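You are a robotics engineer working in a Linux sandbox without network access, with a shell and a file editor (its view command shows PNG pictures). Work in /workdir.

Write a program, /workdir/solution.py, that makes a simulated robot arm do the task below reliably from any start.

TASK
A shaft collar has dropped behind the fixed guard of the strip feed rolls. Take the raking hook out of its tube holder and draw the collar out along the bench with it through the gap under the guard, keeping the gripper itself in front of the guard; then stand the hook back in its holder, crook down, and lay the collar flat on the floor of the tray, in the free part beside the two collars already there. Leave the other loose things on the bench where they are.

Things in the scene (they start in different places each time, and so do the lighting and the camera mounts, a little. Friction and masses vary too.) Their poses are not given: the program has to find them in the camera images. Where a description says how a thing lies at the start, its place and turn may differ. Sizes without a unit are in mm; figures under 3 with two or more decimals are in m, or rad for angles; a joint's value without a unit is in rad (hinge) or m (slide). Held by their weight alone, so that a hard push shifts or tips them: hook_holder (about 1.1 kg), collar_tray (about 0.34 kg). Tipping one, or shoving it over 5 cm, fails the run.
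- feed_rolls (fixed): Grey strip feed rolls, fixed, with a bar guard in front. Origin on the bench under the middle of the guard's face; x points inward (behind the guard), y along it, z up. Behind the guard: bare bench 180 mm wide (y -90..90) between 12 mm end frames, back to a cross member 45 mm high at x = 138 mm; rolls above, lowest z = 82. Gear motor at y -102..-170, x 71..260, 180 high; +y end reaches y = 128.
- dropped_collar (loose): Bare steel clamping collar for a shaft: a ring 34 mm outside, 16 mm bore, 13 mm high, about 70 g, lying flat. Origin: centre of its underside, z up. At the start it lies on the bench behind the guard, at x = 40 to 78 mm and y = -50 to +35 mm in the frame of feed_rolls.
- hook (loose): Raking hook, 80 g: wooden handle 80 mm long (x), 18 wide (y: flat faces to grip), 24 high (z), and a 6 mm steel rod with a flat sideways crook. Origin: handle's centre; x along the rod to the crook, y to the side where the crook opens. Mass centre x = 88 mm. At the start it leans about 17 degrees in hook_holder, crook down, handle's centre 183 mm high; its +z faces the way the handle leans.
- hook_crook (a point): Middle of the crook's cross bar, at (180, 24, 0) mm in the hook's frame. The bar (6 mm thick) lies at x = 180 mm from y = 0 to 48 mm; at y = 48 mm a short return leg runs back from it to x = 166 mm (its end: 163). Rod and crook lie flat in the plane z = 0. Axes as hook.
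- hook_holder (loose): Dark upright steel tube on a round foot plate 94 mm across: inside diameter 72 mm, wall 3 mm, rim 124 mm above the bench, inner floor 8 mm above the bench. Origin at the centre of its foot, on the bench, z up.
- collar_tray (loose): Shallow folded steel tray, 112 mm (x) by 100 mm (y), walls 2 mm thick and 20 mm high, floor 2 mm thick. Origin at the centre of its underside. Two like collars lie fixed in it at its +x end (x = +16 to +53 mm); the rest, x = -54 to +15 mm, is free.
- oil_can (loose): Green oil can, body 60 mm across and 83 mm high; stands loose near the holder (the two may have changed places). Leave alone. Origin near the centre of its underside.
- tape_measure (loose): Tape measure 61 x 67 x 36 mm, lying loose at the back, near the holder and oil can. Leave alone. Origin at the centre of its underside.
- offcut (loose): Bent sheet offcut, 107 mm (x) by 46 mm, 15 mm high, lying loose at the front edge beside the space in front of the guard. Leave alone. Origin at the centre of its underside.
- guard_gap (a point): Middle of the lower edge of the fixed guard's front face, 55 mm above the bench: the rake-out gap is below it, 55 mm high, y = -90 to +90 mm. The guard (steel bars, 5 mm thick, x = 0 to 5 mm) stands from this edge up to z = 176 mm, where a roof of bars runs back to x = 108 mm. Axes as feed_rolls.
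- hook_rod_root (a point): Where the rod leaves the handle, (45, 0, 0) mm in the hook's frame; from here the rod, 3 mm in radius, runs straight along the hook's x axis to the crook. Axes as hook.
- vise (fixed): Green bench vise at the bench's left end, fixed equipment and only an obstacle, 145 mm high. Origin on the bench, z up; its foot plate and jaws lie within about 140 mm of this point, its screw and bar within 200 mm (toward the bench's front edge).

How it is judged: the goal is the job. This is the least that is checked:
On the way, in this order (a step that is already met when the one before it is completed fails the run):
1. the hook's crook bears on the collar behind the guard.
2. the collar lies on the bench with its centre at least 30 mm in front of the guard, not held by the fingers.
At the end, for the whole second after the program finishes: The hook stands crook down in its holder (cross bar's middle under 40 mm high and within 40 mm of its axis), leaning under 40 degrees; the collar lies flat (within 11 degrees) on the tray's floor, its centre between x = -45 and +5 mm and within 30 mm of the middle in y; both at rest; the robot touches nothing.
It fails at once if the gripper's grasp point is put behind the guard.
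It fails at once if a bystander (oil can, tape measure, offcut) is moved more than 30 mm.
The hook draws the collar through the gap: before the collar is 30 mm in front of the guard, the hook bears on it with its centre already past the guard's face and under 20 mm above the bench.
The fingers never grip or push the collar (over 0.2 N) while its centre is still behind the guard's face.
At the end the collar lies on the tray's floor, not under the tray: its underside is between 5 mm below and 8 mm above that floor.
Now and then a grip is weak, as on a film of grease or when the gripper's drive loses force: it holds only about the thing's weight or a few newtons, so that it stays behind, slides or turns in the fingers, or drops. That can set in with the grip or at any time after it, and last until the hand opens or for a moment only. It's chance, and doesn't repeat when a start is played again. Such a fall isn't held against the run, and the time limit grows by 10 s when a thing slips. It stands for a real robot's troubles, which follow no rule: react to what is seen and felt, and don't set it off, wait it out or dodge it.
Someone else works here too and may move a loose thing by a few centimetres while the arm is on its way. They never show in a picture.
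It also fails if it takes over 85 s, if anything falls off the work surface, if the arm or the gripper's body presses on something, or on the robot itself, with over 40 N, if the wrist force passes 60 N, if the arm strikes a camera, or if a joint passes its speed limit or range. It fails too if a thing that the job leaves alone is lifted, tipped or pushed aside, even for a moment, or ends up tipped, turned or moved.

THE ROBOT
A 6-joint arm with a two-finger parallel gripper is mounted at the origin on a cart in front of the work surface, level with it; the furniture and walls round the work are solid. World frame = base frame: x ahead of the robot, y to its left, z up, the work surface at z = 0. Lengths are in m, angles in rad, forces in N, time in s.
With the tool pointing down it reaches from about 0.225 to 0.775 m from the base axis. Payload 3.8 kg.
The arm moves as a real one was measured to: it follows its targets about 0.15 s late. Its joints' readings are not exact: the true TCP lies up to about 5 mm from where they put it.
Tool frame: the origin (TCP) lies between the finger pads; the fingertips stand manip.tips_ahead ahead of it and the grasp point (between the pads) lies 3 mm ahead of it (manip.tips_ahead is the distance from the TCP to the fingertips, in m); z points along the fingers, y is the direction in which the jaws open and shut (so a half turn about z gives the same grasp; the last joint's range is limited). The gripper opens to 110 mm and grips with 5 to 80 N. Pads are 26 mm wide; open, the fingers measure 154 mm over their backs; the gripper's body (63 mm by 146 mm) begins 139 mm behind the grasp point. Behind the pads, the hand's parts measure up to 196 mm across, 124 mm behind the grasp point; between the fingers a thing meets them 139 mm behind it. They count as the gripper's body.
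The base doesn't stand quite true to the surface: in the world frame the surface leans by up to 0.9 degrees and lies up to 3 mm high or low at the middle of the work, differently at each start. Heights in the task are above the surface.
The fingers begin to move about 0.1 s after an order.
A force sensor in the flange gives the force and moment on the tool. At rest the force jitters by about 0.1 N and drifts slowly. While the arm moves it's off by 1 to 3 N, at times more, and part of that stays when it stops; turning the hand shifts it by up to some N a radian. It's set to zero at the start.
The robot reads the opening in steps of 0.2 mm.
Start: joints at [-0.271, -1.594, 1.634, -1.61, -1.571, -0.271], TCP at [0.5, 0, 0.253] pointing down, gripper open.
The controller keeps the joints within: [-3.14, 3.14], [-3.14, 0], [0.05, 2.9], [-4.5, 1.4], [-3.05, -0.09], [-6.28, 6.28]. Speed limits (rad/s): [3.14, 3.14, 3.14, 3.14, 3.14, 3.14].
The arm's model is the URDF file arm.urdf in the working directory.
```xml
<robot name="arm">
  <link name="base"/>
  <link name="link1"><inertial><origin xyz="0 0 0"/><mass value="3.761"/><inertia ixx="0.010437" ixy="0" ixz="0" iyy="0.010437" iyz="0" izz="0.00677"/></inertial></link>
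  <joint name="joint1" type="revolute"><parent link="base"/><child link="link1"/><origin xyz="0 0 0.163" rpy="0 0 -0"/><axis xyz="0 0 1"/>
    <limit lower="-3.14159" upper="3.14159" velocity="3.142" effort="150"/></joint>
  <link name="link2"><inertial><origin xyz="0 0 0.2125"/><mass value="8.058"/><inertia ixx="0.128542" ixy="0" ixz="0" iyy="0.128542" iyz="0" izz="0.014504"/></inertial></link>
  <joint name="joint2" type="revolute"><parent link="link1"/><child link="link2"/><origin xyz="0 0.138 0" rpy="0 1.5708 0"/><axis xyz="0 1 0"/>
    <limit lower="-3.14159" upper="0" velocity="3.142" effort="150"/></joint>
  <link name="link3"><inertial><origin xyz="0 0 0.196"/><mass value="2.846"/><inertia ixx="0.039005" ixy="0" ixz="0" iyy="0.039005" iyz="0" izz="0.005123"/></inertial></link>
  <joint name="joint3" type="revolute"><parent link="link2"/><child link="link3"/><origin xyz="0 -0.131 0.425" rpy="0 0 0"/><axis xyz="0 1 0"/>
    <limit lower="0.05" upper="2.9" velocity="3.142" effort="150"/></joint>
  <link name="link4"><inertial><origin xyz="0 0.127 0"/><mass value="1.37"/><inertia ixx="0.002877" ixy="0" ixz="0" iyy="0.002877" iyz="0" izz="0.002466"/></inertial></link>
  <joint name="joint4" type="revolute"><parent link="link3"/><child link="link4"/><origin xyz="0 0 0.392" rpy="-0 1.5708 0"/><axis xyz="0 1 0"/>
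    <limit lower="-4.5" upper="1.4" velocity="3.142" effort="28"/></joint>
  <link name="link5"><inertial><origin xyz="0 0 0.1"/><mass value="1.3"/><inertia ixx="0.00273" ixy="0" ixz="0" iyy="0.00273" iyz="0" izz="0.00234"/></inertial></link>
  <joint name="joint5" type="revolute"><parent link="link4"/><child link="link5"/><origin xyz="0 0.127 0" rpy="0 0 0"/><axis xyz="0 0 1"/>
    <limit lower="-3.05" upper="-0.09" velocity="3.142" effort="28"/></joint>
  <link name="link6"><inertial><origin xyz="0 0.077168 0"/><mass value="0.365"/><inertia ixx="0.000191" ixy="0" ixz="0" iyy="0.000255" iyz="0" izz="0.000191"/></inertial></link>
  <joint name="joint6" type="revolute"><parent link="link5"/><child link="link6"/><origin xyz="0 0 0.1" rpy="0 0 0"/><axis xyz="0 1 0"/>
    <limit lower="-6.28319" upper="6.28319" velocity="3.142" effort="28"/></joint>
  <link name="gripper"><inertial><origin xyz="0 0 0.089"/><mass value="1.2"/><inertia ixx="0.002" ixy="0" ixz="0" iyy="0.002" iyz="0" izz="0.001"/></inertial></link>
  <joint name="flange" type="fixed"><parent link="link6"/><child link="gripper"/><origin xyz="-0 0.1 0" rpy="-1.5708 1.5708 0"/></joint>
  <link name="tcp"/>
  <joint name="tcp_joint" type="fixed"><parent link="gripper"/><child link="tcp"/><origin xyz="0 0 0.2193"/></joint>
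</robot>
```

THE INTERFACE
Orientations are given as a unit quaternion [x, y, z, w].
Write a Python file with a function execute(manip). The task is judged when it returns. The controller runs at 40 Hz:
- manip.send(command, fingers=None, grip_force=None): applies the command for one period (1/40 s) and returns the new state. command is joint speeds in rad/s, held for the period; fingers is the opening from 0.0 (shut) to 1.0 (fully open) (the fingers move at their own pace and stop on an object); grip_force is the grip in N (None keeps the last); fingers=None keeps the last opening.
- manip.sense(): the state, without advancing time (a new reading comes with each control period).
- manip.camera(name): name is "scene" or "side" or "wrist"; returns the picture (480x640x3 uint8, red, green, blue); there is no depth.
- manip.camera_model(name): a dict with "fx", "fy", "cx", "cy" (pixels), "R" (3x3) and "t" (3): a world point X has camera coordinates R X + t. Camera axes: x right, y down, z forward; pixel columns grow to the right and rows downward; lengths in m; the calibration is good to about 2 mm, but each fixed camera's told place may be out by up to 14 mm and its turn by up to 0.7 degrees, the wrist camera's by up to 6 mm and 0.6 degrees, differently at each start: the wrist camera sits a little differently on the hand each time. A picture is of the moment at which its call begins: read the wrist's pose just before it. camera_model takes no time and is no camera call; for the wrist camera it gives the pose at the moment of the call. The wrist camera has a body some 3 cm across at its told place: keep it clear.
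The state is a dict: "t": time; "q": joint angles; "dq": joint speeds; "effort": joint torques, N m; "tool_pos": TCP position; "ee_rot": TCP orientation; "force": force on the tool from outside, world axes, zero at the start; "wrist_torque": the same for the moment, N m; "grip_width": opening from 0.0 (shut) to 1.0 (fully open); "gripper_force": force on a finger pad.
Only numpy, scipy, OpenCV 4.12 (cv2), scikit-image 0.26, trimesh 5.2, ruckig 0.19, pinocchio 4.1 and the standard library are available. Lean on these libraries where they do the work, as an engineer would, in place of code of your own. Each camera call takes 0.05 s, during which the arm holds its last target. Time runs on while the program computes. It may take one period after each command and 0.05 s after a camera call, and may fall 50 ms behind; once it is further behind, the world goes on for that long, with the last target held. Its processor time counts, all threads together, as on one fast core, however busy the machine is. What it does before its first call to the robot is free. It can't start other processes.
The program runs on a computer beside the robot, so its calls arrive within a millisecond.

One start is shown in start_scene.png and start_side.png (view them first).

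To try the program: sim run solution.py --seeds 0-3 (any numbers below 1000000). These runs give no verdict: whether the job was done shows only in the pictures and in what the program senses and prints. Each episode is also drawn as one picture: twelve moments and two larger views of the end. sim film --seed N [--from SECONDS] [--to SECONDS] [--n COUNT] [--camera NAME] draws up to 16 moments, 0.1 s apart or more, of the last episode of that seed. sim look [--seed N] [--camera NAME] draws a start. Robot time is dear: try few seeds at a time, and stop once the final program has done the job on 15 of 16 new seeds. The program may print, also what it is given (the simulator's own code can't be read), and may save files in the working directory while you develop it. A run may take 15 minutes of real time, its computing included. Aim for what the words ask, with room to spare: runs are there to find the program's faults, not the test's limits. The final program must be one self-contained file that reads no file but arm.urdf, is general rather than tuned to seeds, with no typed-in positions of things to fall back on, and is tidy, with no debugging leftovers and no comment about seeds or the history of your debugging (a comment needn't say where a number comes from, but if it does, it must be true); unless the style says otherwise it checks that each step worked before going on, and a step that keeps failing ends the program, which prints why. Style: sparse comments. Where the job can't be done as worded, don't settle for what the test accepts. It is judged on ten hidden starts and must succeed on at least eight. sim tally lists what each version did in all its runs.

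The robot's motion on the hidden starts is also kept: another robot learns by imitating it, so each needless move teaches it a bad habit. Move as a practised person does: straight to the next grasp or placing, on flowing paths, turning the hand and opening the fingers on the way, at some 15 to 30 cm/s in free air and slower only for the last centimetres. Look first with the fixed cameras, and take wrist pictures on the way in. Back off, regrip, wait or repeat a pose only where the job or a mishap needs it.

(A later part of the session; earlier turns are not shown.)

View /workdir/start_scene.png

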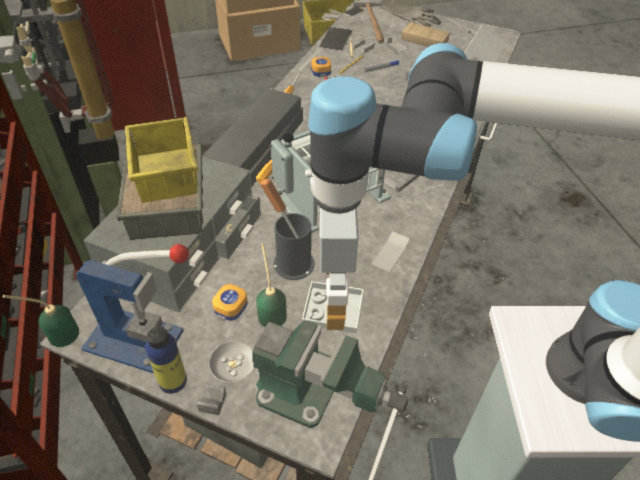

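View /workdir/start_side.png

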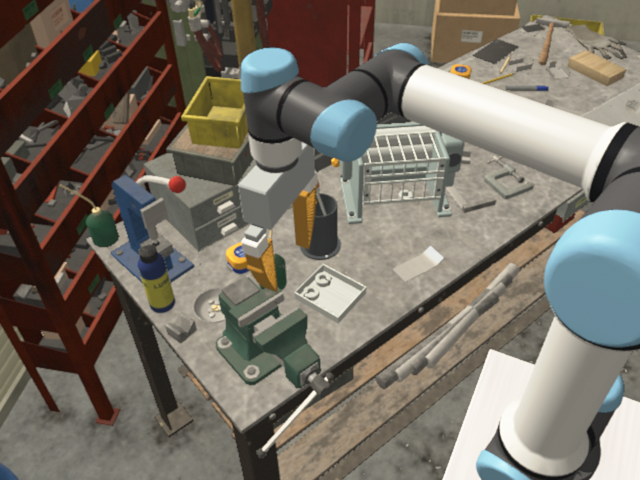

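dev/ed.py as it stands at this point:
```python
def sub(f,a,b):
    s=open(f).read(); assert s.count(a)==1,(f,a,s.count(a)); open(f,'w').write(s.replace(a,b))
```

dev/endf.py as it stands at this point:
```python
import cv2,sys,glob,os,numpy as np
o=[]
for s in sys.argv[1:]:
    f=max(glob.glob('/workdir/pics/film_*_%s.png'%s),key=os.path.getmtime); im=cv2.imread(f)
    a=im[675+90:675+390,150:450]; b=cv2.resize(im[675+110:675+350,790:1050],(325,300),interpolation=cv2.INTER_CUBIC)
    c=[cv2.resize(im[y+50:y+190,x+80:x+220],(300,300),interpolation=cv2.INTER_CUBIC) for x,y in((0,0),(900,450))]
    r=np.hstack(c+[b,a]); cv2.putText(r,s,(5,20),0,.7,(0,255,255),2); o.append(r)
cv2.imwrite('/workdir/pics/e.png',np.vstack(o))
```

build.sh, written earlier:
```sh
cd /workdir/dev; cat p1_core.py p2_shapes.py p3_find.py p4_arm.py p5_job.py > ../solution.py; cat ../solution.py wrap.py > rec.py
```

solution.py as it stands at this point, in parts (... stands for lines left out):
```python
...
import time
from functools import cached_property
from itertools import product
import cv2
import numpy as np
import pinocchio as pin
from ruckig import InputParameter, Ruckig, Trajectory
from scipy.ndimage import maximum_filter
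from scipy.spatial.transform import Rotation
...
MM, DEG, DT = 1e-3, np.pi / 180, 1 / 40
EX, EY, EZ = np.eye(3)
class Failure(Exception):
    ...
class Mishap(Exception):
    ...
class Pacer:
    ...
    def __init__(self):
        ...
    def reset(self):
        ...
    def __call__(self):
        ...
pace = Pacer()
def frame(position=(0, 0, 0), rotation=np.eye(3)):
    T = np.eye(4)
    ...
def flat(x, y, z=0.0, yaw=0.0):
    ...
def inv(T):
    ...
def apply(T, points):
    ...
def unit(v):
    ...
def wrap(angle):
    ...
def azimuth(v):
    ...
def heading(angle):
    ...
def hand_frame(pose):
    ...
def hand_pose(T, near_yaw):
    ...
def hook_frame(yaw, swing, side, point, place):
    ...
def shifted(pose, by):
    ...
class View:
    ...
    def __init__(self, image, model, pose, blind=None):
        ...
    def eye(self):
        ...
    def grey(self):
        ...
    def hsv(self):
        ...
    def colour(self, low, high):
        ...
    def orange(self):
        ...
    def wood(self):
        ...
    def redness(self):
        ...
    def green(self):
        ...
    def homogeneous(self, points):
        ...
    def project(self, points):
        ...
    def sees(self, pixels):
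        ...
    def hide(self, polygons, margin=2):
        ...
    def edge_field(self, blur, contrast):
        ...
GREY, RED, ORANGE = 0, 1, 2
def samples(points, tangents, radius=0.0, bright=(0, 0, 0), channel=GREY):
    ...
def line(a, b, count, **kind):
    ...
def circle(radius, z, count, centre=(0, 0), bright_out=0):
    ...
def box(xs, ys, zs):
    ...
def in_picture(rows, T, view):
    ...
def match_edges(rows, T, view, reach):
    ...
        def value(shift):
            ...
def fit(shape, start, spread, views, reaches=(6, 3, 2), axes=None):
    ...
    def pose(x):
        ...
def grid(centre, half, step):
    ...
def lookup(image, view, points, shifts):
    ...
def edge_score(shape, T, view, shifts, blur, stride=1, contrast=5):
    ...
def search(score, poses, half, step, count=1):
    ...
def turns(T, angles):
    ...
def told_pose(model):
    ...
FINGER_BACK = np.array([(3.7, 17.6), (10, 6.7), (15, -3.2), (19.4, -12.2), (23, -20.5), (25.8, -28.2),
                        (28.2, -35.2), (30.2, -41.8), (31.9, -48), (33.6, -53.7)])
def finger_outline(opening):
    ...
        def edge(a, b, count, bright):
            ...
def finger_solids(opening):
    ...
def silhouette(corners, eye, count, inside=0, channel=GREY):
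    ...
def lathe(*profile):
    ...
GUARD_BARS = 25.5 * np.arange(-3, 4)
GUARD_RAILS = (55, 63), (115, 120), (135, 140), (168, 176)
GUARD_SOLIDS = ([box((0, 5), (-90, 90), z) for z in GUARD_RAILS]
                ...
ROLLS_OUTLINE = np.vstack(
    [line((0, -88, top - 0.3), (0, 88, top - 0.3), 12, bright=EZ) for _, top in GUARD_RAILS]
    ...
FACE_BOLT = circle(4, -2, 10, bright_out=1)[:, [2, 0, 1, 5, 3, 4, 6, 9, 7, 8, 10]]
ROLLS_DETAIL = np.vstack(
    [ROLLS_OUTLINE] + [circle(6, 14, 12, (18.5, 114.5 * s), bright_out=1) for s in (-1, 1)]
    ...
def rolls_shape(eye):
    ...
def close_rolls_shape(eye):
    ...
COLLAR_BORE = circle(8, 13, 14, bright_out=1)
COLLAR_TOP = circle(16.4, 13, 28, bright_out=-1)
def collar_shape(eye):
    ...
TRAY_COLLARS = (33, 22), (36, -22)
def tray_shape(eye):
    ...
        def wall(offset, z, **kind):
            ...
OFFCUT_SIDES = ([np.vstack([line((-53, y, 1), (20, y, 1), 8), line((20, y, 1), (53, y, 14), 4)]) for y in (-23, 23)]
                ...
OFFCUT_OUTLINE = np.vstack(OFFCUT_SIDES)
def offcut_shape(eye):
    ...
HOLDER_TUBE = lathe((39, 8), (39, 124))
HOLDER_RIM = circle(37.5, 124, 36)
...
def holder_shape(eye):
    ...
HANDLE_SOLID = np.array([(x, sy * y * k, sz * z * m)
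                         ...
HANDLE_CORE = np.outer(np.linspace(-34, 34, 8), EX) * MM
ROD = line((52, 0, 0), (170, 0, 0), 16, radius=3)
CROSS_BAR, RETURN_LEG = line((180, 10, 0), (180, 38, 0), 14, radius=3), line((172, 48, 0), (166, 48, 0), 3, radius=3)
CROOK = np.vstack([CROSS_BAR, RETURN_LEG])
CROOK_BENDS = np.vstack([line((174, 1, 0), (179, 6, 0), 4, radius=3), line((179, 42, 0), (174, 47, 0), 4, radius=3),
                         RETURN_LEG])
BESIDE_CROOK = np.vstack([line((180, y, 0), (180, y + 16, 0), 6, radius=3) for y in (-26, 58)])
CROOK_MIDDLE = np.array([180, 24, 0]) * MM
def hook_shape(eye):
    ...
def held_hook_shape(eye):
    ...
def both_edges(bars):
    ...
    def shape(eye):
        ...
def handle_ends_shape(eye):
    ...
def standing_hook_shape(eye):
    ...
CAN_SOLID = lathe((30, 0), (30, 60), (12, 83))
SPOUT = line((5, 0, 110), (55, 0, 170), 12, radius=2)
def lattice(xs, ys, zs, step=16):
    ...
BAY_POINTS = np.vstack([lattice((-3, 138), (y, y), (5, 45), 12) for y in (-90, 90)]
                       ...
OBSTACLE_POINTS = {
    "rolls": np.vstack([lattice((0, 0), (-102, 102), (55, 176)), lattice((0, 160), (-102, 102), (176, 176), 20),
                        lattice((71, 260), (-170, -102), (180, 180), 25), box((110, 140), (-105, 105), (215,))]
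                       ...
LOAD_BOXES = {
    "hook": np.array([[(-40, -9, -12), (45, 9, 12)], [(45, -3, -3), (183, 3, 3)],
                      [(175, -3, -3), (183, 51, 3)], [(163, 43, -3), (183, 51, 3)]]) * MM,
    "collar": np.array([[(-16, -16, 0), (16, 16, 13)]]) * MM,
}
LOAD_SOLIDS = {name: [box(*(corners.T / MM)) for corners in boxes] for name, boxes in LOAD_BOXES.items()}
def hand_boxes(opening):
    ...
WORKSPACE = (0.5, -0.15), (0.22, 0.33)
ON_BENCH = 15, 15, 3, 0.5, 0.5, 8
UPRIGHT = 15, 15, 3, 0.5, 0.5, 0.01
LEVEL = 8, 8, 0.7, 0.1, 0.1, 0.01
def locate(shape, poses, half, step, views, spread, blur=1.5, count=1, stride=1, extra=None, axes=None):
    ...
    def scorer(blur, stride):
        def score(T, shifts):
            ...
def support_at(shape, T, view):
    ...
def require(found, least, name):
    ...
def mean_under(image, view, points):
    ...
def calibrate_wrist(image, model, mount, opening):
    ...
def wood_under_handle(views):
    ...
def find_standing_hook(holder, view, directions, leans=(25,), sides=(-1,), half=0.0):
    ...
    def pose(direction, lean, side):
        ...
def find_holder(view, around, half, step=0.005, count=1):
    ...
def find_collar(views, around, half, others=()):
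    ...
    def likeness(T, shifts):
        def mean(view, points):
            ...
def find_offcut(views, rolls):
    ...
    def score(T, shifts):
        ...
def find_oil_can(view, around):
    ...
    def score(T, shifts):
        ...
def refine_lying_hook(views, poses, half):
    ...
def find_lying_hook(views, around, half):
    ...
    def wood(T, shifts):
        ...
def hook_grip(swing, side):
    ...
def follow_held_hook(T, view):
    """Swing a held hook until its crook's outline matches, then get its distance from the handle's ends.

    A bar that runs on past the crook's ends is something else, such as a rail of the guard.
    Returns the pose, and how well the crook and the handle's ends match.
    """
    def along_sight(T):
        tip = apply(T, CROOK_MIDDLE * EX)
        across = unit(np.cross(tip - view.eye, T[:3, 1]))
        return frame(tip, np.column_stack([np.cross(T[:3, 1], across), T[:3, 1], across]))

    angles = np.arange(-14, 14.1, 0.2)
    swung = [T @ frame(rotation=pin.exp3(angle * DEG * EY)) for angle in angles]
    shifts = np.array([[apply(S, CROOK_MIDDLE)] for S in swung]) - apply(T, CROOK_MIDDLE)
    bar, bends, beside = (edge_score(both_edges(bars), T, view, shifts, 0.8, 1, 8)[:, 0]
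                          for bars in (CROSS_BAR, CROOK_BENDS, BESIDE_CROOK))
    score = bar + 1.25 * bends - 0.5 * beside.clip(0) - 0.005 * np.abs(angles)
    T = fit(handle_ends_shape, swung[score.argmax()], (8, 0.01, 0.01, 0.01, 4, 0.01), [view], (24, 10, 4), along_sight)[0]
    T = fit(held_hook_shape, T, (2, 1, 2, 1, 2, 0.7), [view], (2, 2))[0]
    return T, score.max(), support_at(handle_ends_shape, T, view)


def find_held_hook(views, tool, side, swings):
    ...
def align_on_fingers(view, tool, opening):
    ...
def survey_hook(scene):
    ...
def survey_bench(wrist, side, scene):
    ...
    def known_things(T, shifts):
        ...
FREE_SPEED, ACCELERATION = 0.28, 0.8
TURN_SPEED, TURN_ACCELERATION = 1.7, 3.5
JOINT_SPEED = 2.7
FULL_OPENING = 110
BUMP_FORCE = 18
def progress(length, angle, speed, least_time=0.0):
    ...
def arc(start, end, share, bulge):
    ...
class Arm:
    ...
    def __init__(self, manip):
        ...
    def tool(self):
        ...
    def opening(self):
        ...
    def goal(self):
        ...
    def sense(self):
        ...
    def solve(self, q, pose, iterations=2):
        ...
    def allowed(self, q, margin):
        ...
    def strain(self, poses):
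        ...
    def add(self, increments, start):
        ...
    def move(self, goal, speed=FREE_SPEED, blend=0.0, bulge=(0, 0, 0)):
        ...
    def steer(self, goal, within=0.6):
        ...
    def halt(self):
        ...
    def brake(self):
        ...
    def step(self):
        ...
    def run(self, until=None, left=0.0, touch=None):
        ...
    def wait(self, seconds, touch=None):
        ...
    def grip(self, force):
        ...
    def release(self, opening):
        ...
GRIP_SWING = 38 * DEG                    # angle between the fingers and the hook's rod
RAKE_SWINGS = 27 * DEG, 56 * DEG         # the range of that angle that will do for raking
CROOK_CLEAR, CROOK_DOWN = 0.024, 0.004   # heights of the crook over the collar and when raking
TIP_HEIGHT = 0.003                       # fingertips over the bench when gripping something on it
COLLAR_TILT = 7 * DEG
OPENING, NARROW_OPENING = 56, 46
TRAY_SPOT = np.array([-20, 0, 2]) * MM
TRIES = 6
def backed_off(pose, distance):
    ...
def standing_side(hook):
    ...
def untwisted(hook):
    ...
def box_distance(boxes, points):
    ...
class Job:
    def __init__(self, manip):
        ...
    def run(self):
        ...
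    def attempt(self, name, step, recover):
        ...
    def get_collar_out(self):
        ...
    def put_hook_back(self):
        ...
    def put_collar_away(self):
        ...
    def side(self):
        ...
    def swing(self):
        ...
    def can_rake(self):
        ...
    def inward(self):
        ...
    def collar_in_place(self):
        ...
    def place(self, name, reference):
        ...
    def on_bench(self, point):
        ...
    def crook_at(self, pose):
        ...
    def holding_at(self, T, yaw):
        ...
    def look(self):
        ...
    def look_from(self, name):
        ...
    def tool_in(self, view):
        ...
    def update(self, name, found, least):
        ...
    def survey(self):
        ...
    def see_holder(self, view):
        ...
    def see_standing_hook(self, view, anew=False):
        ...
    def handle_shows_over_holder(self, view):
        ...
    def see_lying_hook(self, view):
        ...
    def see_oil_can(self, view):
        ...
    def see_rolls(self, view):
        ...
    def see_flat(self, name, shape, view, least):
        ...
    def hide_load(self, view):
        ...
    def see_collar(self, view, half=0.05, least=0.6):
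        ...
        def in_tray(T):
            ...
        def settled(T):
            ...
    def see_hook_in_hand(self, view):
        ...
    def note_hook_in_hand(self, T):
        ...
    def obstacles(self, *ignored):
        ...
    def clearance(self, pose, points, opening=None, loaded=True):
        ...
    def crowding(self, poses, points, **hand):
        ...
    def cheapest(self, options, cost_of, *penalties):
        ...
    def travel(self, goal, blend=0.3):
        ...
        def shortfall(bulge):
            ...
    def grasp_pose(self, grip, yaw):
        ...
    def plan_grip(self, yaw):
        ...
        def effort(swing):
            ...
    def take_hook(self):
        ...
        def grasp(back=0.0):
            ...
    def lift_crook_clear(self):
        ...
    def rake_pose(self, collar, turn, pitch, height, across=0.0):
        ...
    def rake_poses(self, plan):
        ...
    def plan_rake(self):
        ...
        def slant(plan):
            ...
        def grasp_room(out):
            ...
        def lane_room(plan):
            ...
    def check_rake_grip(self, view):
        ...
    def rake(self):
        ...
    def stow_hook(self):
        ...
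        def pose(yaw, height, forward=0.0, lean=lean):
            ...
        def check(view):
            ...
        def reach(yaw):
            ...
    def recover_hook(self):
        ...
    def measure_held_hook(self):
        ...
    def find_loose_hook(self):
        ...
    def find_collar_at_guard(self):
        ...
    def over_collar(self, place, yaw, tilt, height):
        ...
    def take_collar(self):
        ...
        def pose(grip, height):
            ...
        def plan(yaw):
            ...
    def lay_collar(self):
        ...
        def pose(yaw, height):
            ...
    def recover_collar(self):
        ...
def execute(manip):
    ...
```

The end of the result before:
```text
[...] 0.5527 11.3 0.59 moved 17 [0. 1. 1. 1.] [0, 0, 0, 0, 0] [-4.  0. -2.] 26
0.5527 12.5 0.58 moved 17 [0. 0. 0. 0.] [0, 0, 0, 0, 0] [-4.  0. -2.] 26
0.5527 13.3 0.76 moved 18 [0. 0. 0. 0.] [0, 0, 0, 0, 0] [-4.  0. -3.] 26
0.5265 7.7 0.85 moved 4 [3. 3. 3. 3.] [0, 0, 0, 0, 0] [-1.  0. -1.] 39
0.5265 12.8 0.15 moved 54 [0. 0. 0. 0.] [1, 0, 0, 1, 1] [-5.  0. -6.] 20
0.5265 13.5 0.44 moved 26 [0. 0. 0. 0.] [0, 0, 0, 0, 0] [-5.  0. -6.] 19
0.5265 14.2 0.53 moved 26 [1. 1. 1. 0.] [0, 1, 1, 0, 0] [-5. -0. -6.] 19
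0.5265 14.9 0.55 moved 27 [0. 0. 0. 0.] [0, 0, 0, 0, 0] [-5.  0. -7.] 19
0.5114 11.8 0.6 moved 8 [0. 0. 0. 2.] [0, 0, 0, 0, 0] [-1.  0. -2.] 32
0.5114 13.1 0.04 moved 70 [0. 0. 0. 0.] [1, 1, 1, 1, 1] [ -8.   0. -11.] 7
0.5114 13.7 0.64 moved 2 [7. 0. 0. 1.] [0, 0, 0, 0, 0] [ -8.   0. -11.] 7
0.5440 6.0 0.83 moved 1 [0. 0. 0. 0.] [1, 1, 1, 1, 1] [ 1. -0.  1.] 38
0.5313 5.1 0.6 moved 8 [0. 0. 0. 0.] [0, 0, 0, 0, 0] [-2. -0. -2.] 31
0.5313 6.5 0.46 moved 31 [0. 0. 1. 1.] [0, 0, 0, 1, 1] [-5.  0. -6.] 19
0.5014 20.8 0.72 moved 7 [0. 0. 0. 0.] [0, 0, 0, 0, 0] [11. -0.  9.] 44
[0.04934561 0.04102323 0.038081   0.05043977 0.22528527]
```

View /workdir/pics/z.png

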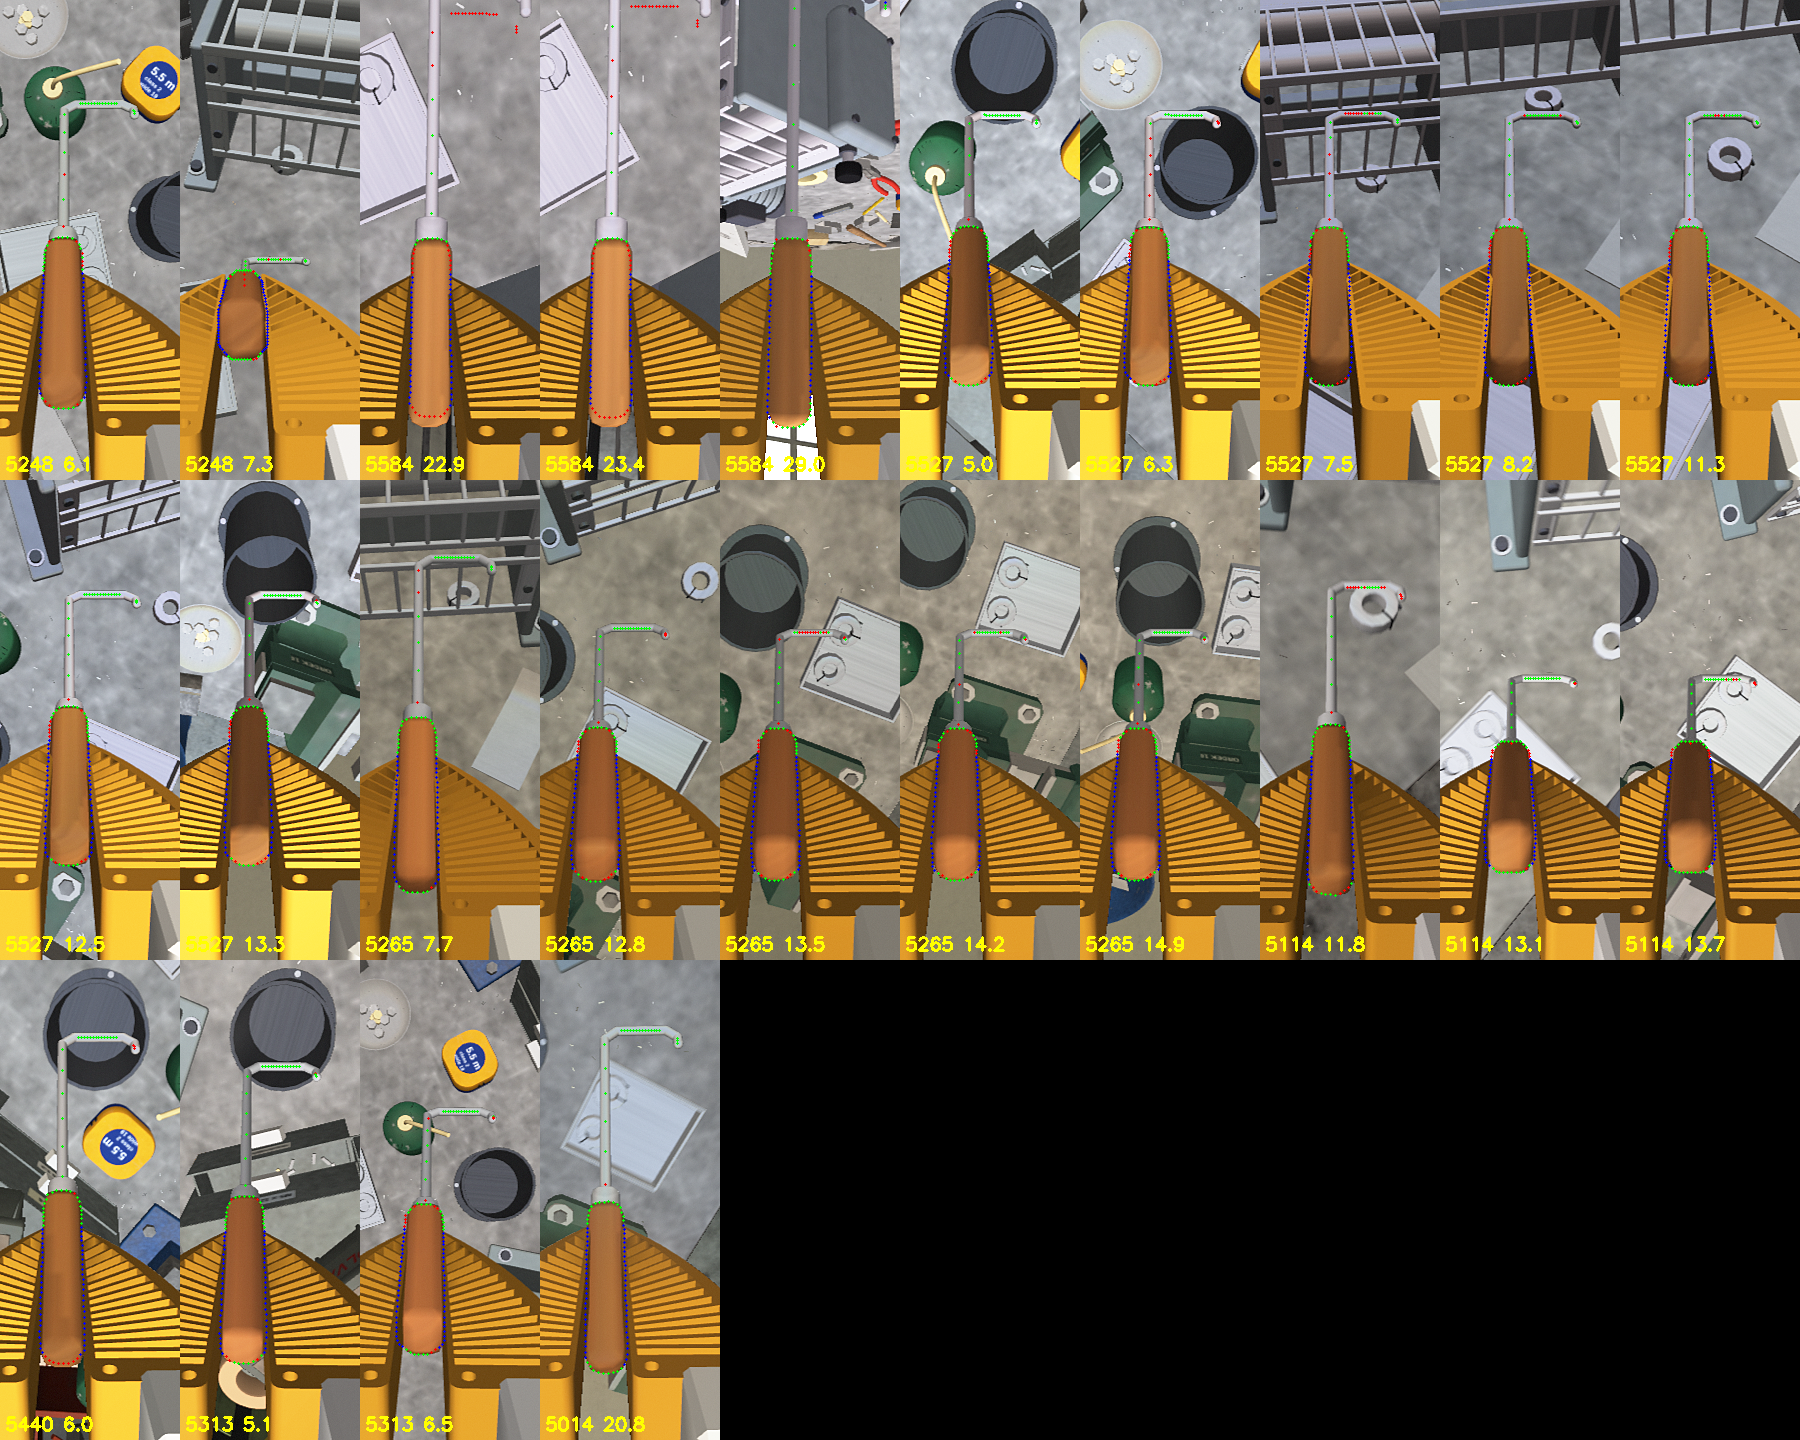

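```bash
cd /workdir && awk 'length>120{print FILENAME": "FNR}' solution.py; python - <<'E'
import sys; sys.path.insert(0,'dev')
from ed import sub
sub('dev/p3_find.py','''    T = fit(handle_ends_shape, swung[score.argmax()], (8, 0.01, 0.01, 0.01, 4, 0.01), [view], (24, 10, 4), along_sight)[0]
''','''    T = swung[score.argmax()]
    T = fit(handle_ends_shape, T, (8, 0.01, 0.01, 0.01, 4, 0.01), [view], (24, 10, 4), along_sight)[0]
''')
E
echo '[["rake",2.0,"loose",0.35],["rake",5.6,"drop",0.35],["rake",3.9,"loose",0.5]]' > dev/scen.json && sh dev/build.sh && awk 'length>120{print FILENAME": "FNR}' solution.py; sim run dev/inj.py --seeds 307-309; python dev/endf.py 307 308 309
```

View /workdir/pics/e.png

```text
solution.py: 698
seed 307: ran (37.75 s, 0.42 s of it while the program computed)
  peaks (forces smoothed over 0.04 s; joint_speed as a share of its limit): {'wrist_N': 9.25, 'joint_speed': 0.52}
  printed:
    scenario ['rake', 2.0, 'loose', 0.35]
    7.7 s, trying to rake the collar out: the hook has turned too far in the fingers to rake with
    log 0.5210 t 36.2
seed 308: ran (31.08 s, 0.48 s of it while the program computed)
  peaks (forces smoothed over 0.04 s; joint_speed as a share of its limit): {'wrist_N': 8.75, 'joint_speed': 0.63}; upsets: ['collar_tray was moved 21 mm at 1.1 s']
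  printed:
    scenario ['rake', 3.9, 'loose', 0.5]
    8.4 s, trying to rake the collar out: the hook has turned too far in the fingers to rake with
    log 0.5256 t 29.6
seed 309: ran (37.38 s, 0.26 s of it while the program computed)
  peaks (forces smoothed over 0.04 s; joint_speed as a share of its limit): {'wrist_N': 8.31, 'joint_speed': 0.64}
  printed:
    scenario ['rake', 5.6, 'drop', 0.35]
    10.5 s, trying to rake the collar out: the load slipped out of the fingers
    log 0.5265 t 35.9
seed 307 drawn, picture: /workdir/pics/film_98_307.png
seed 308 drawn, picture: /workdir/pics/film_98_308.png
seed 309 drawn, picture: /workdir/pics/film_98_309.png
3 run
```

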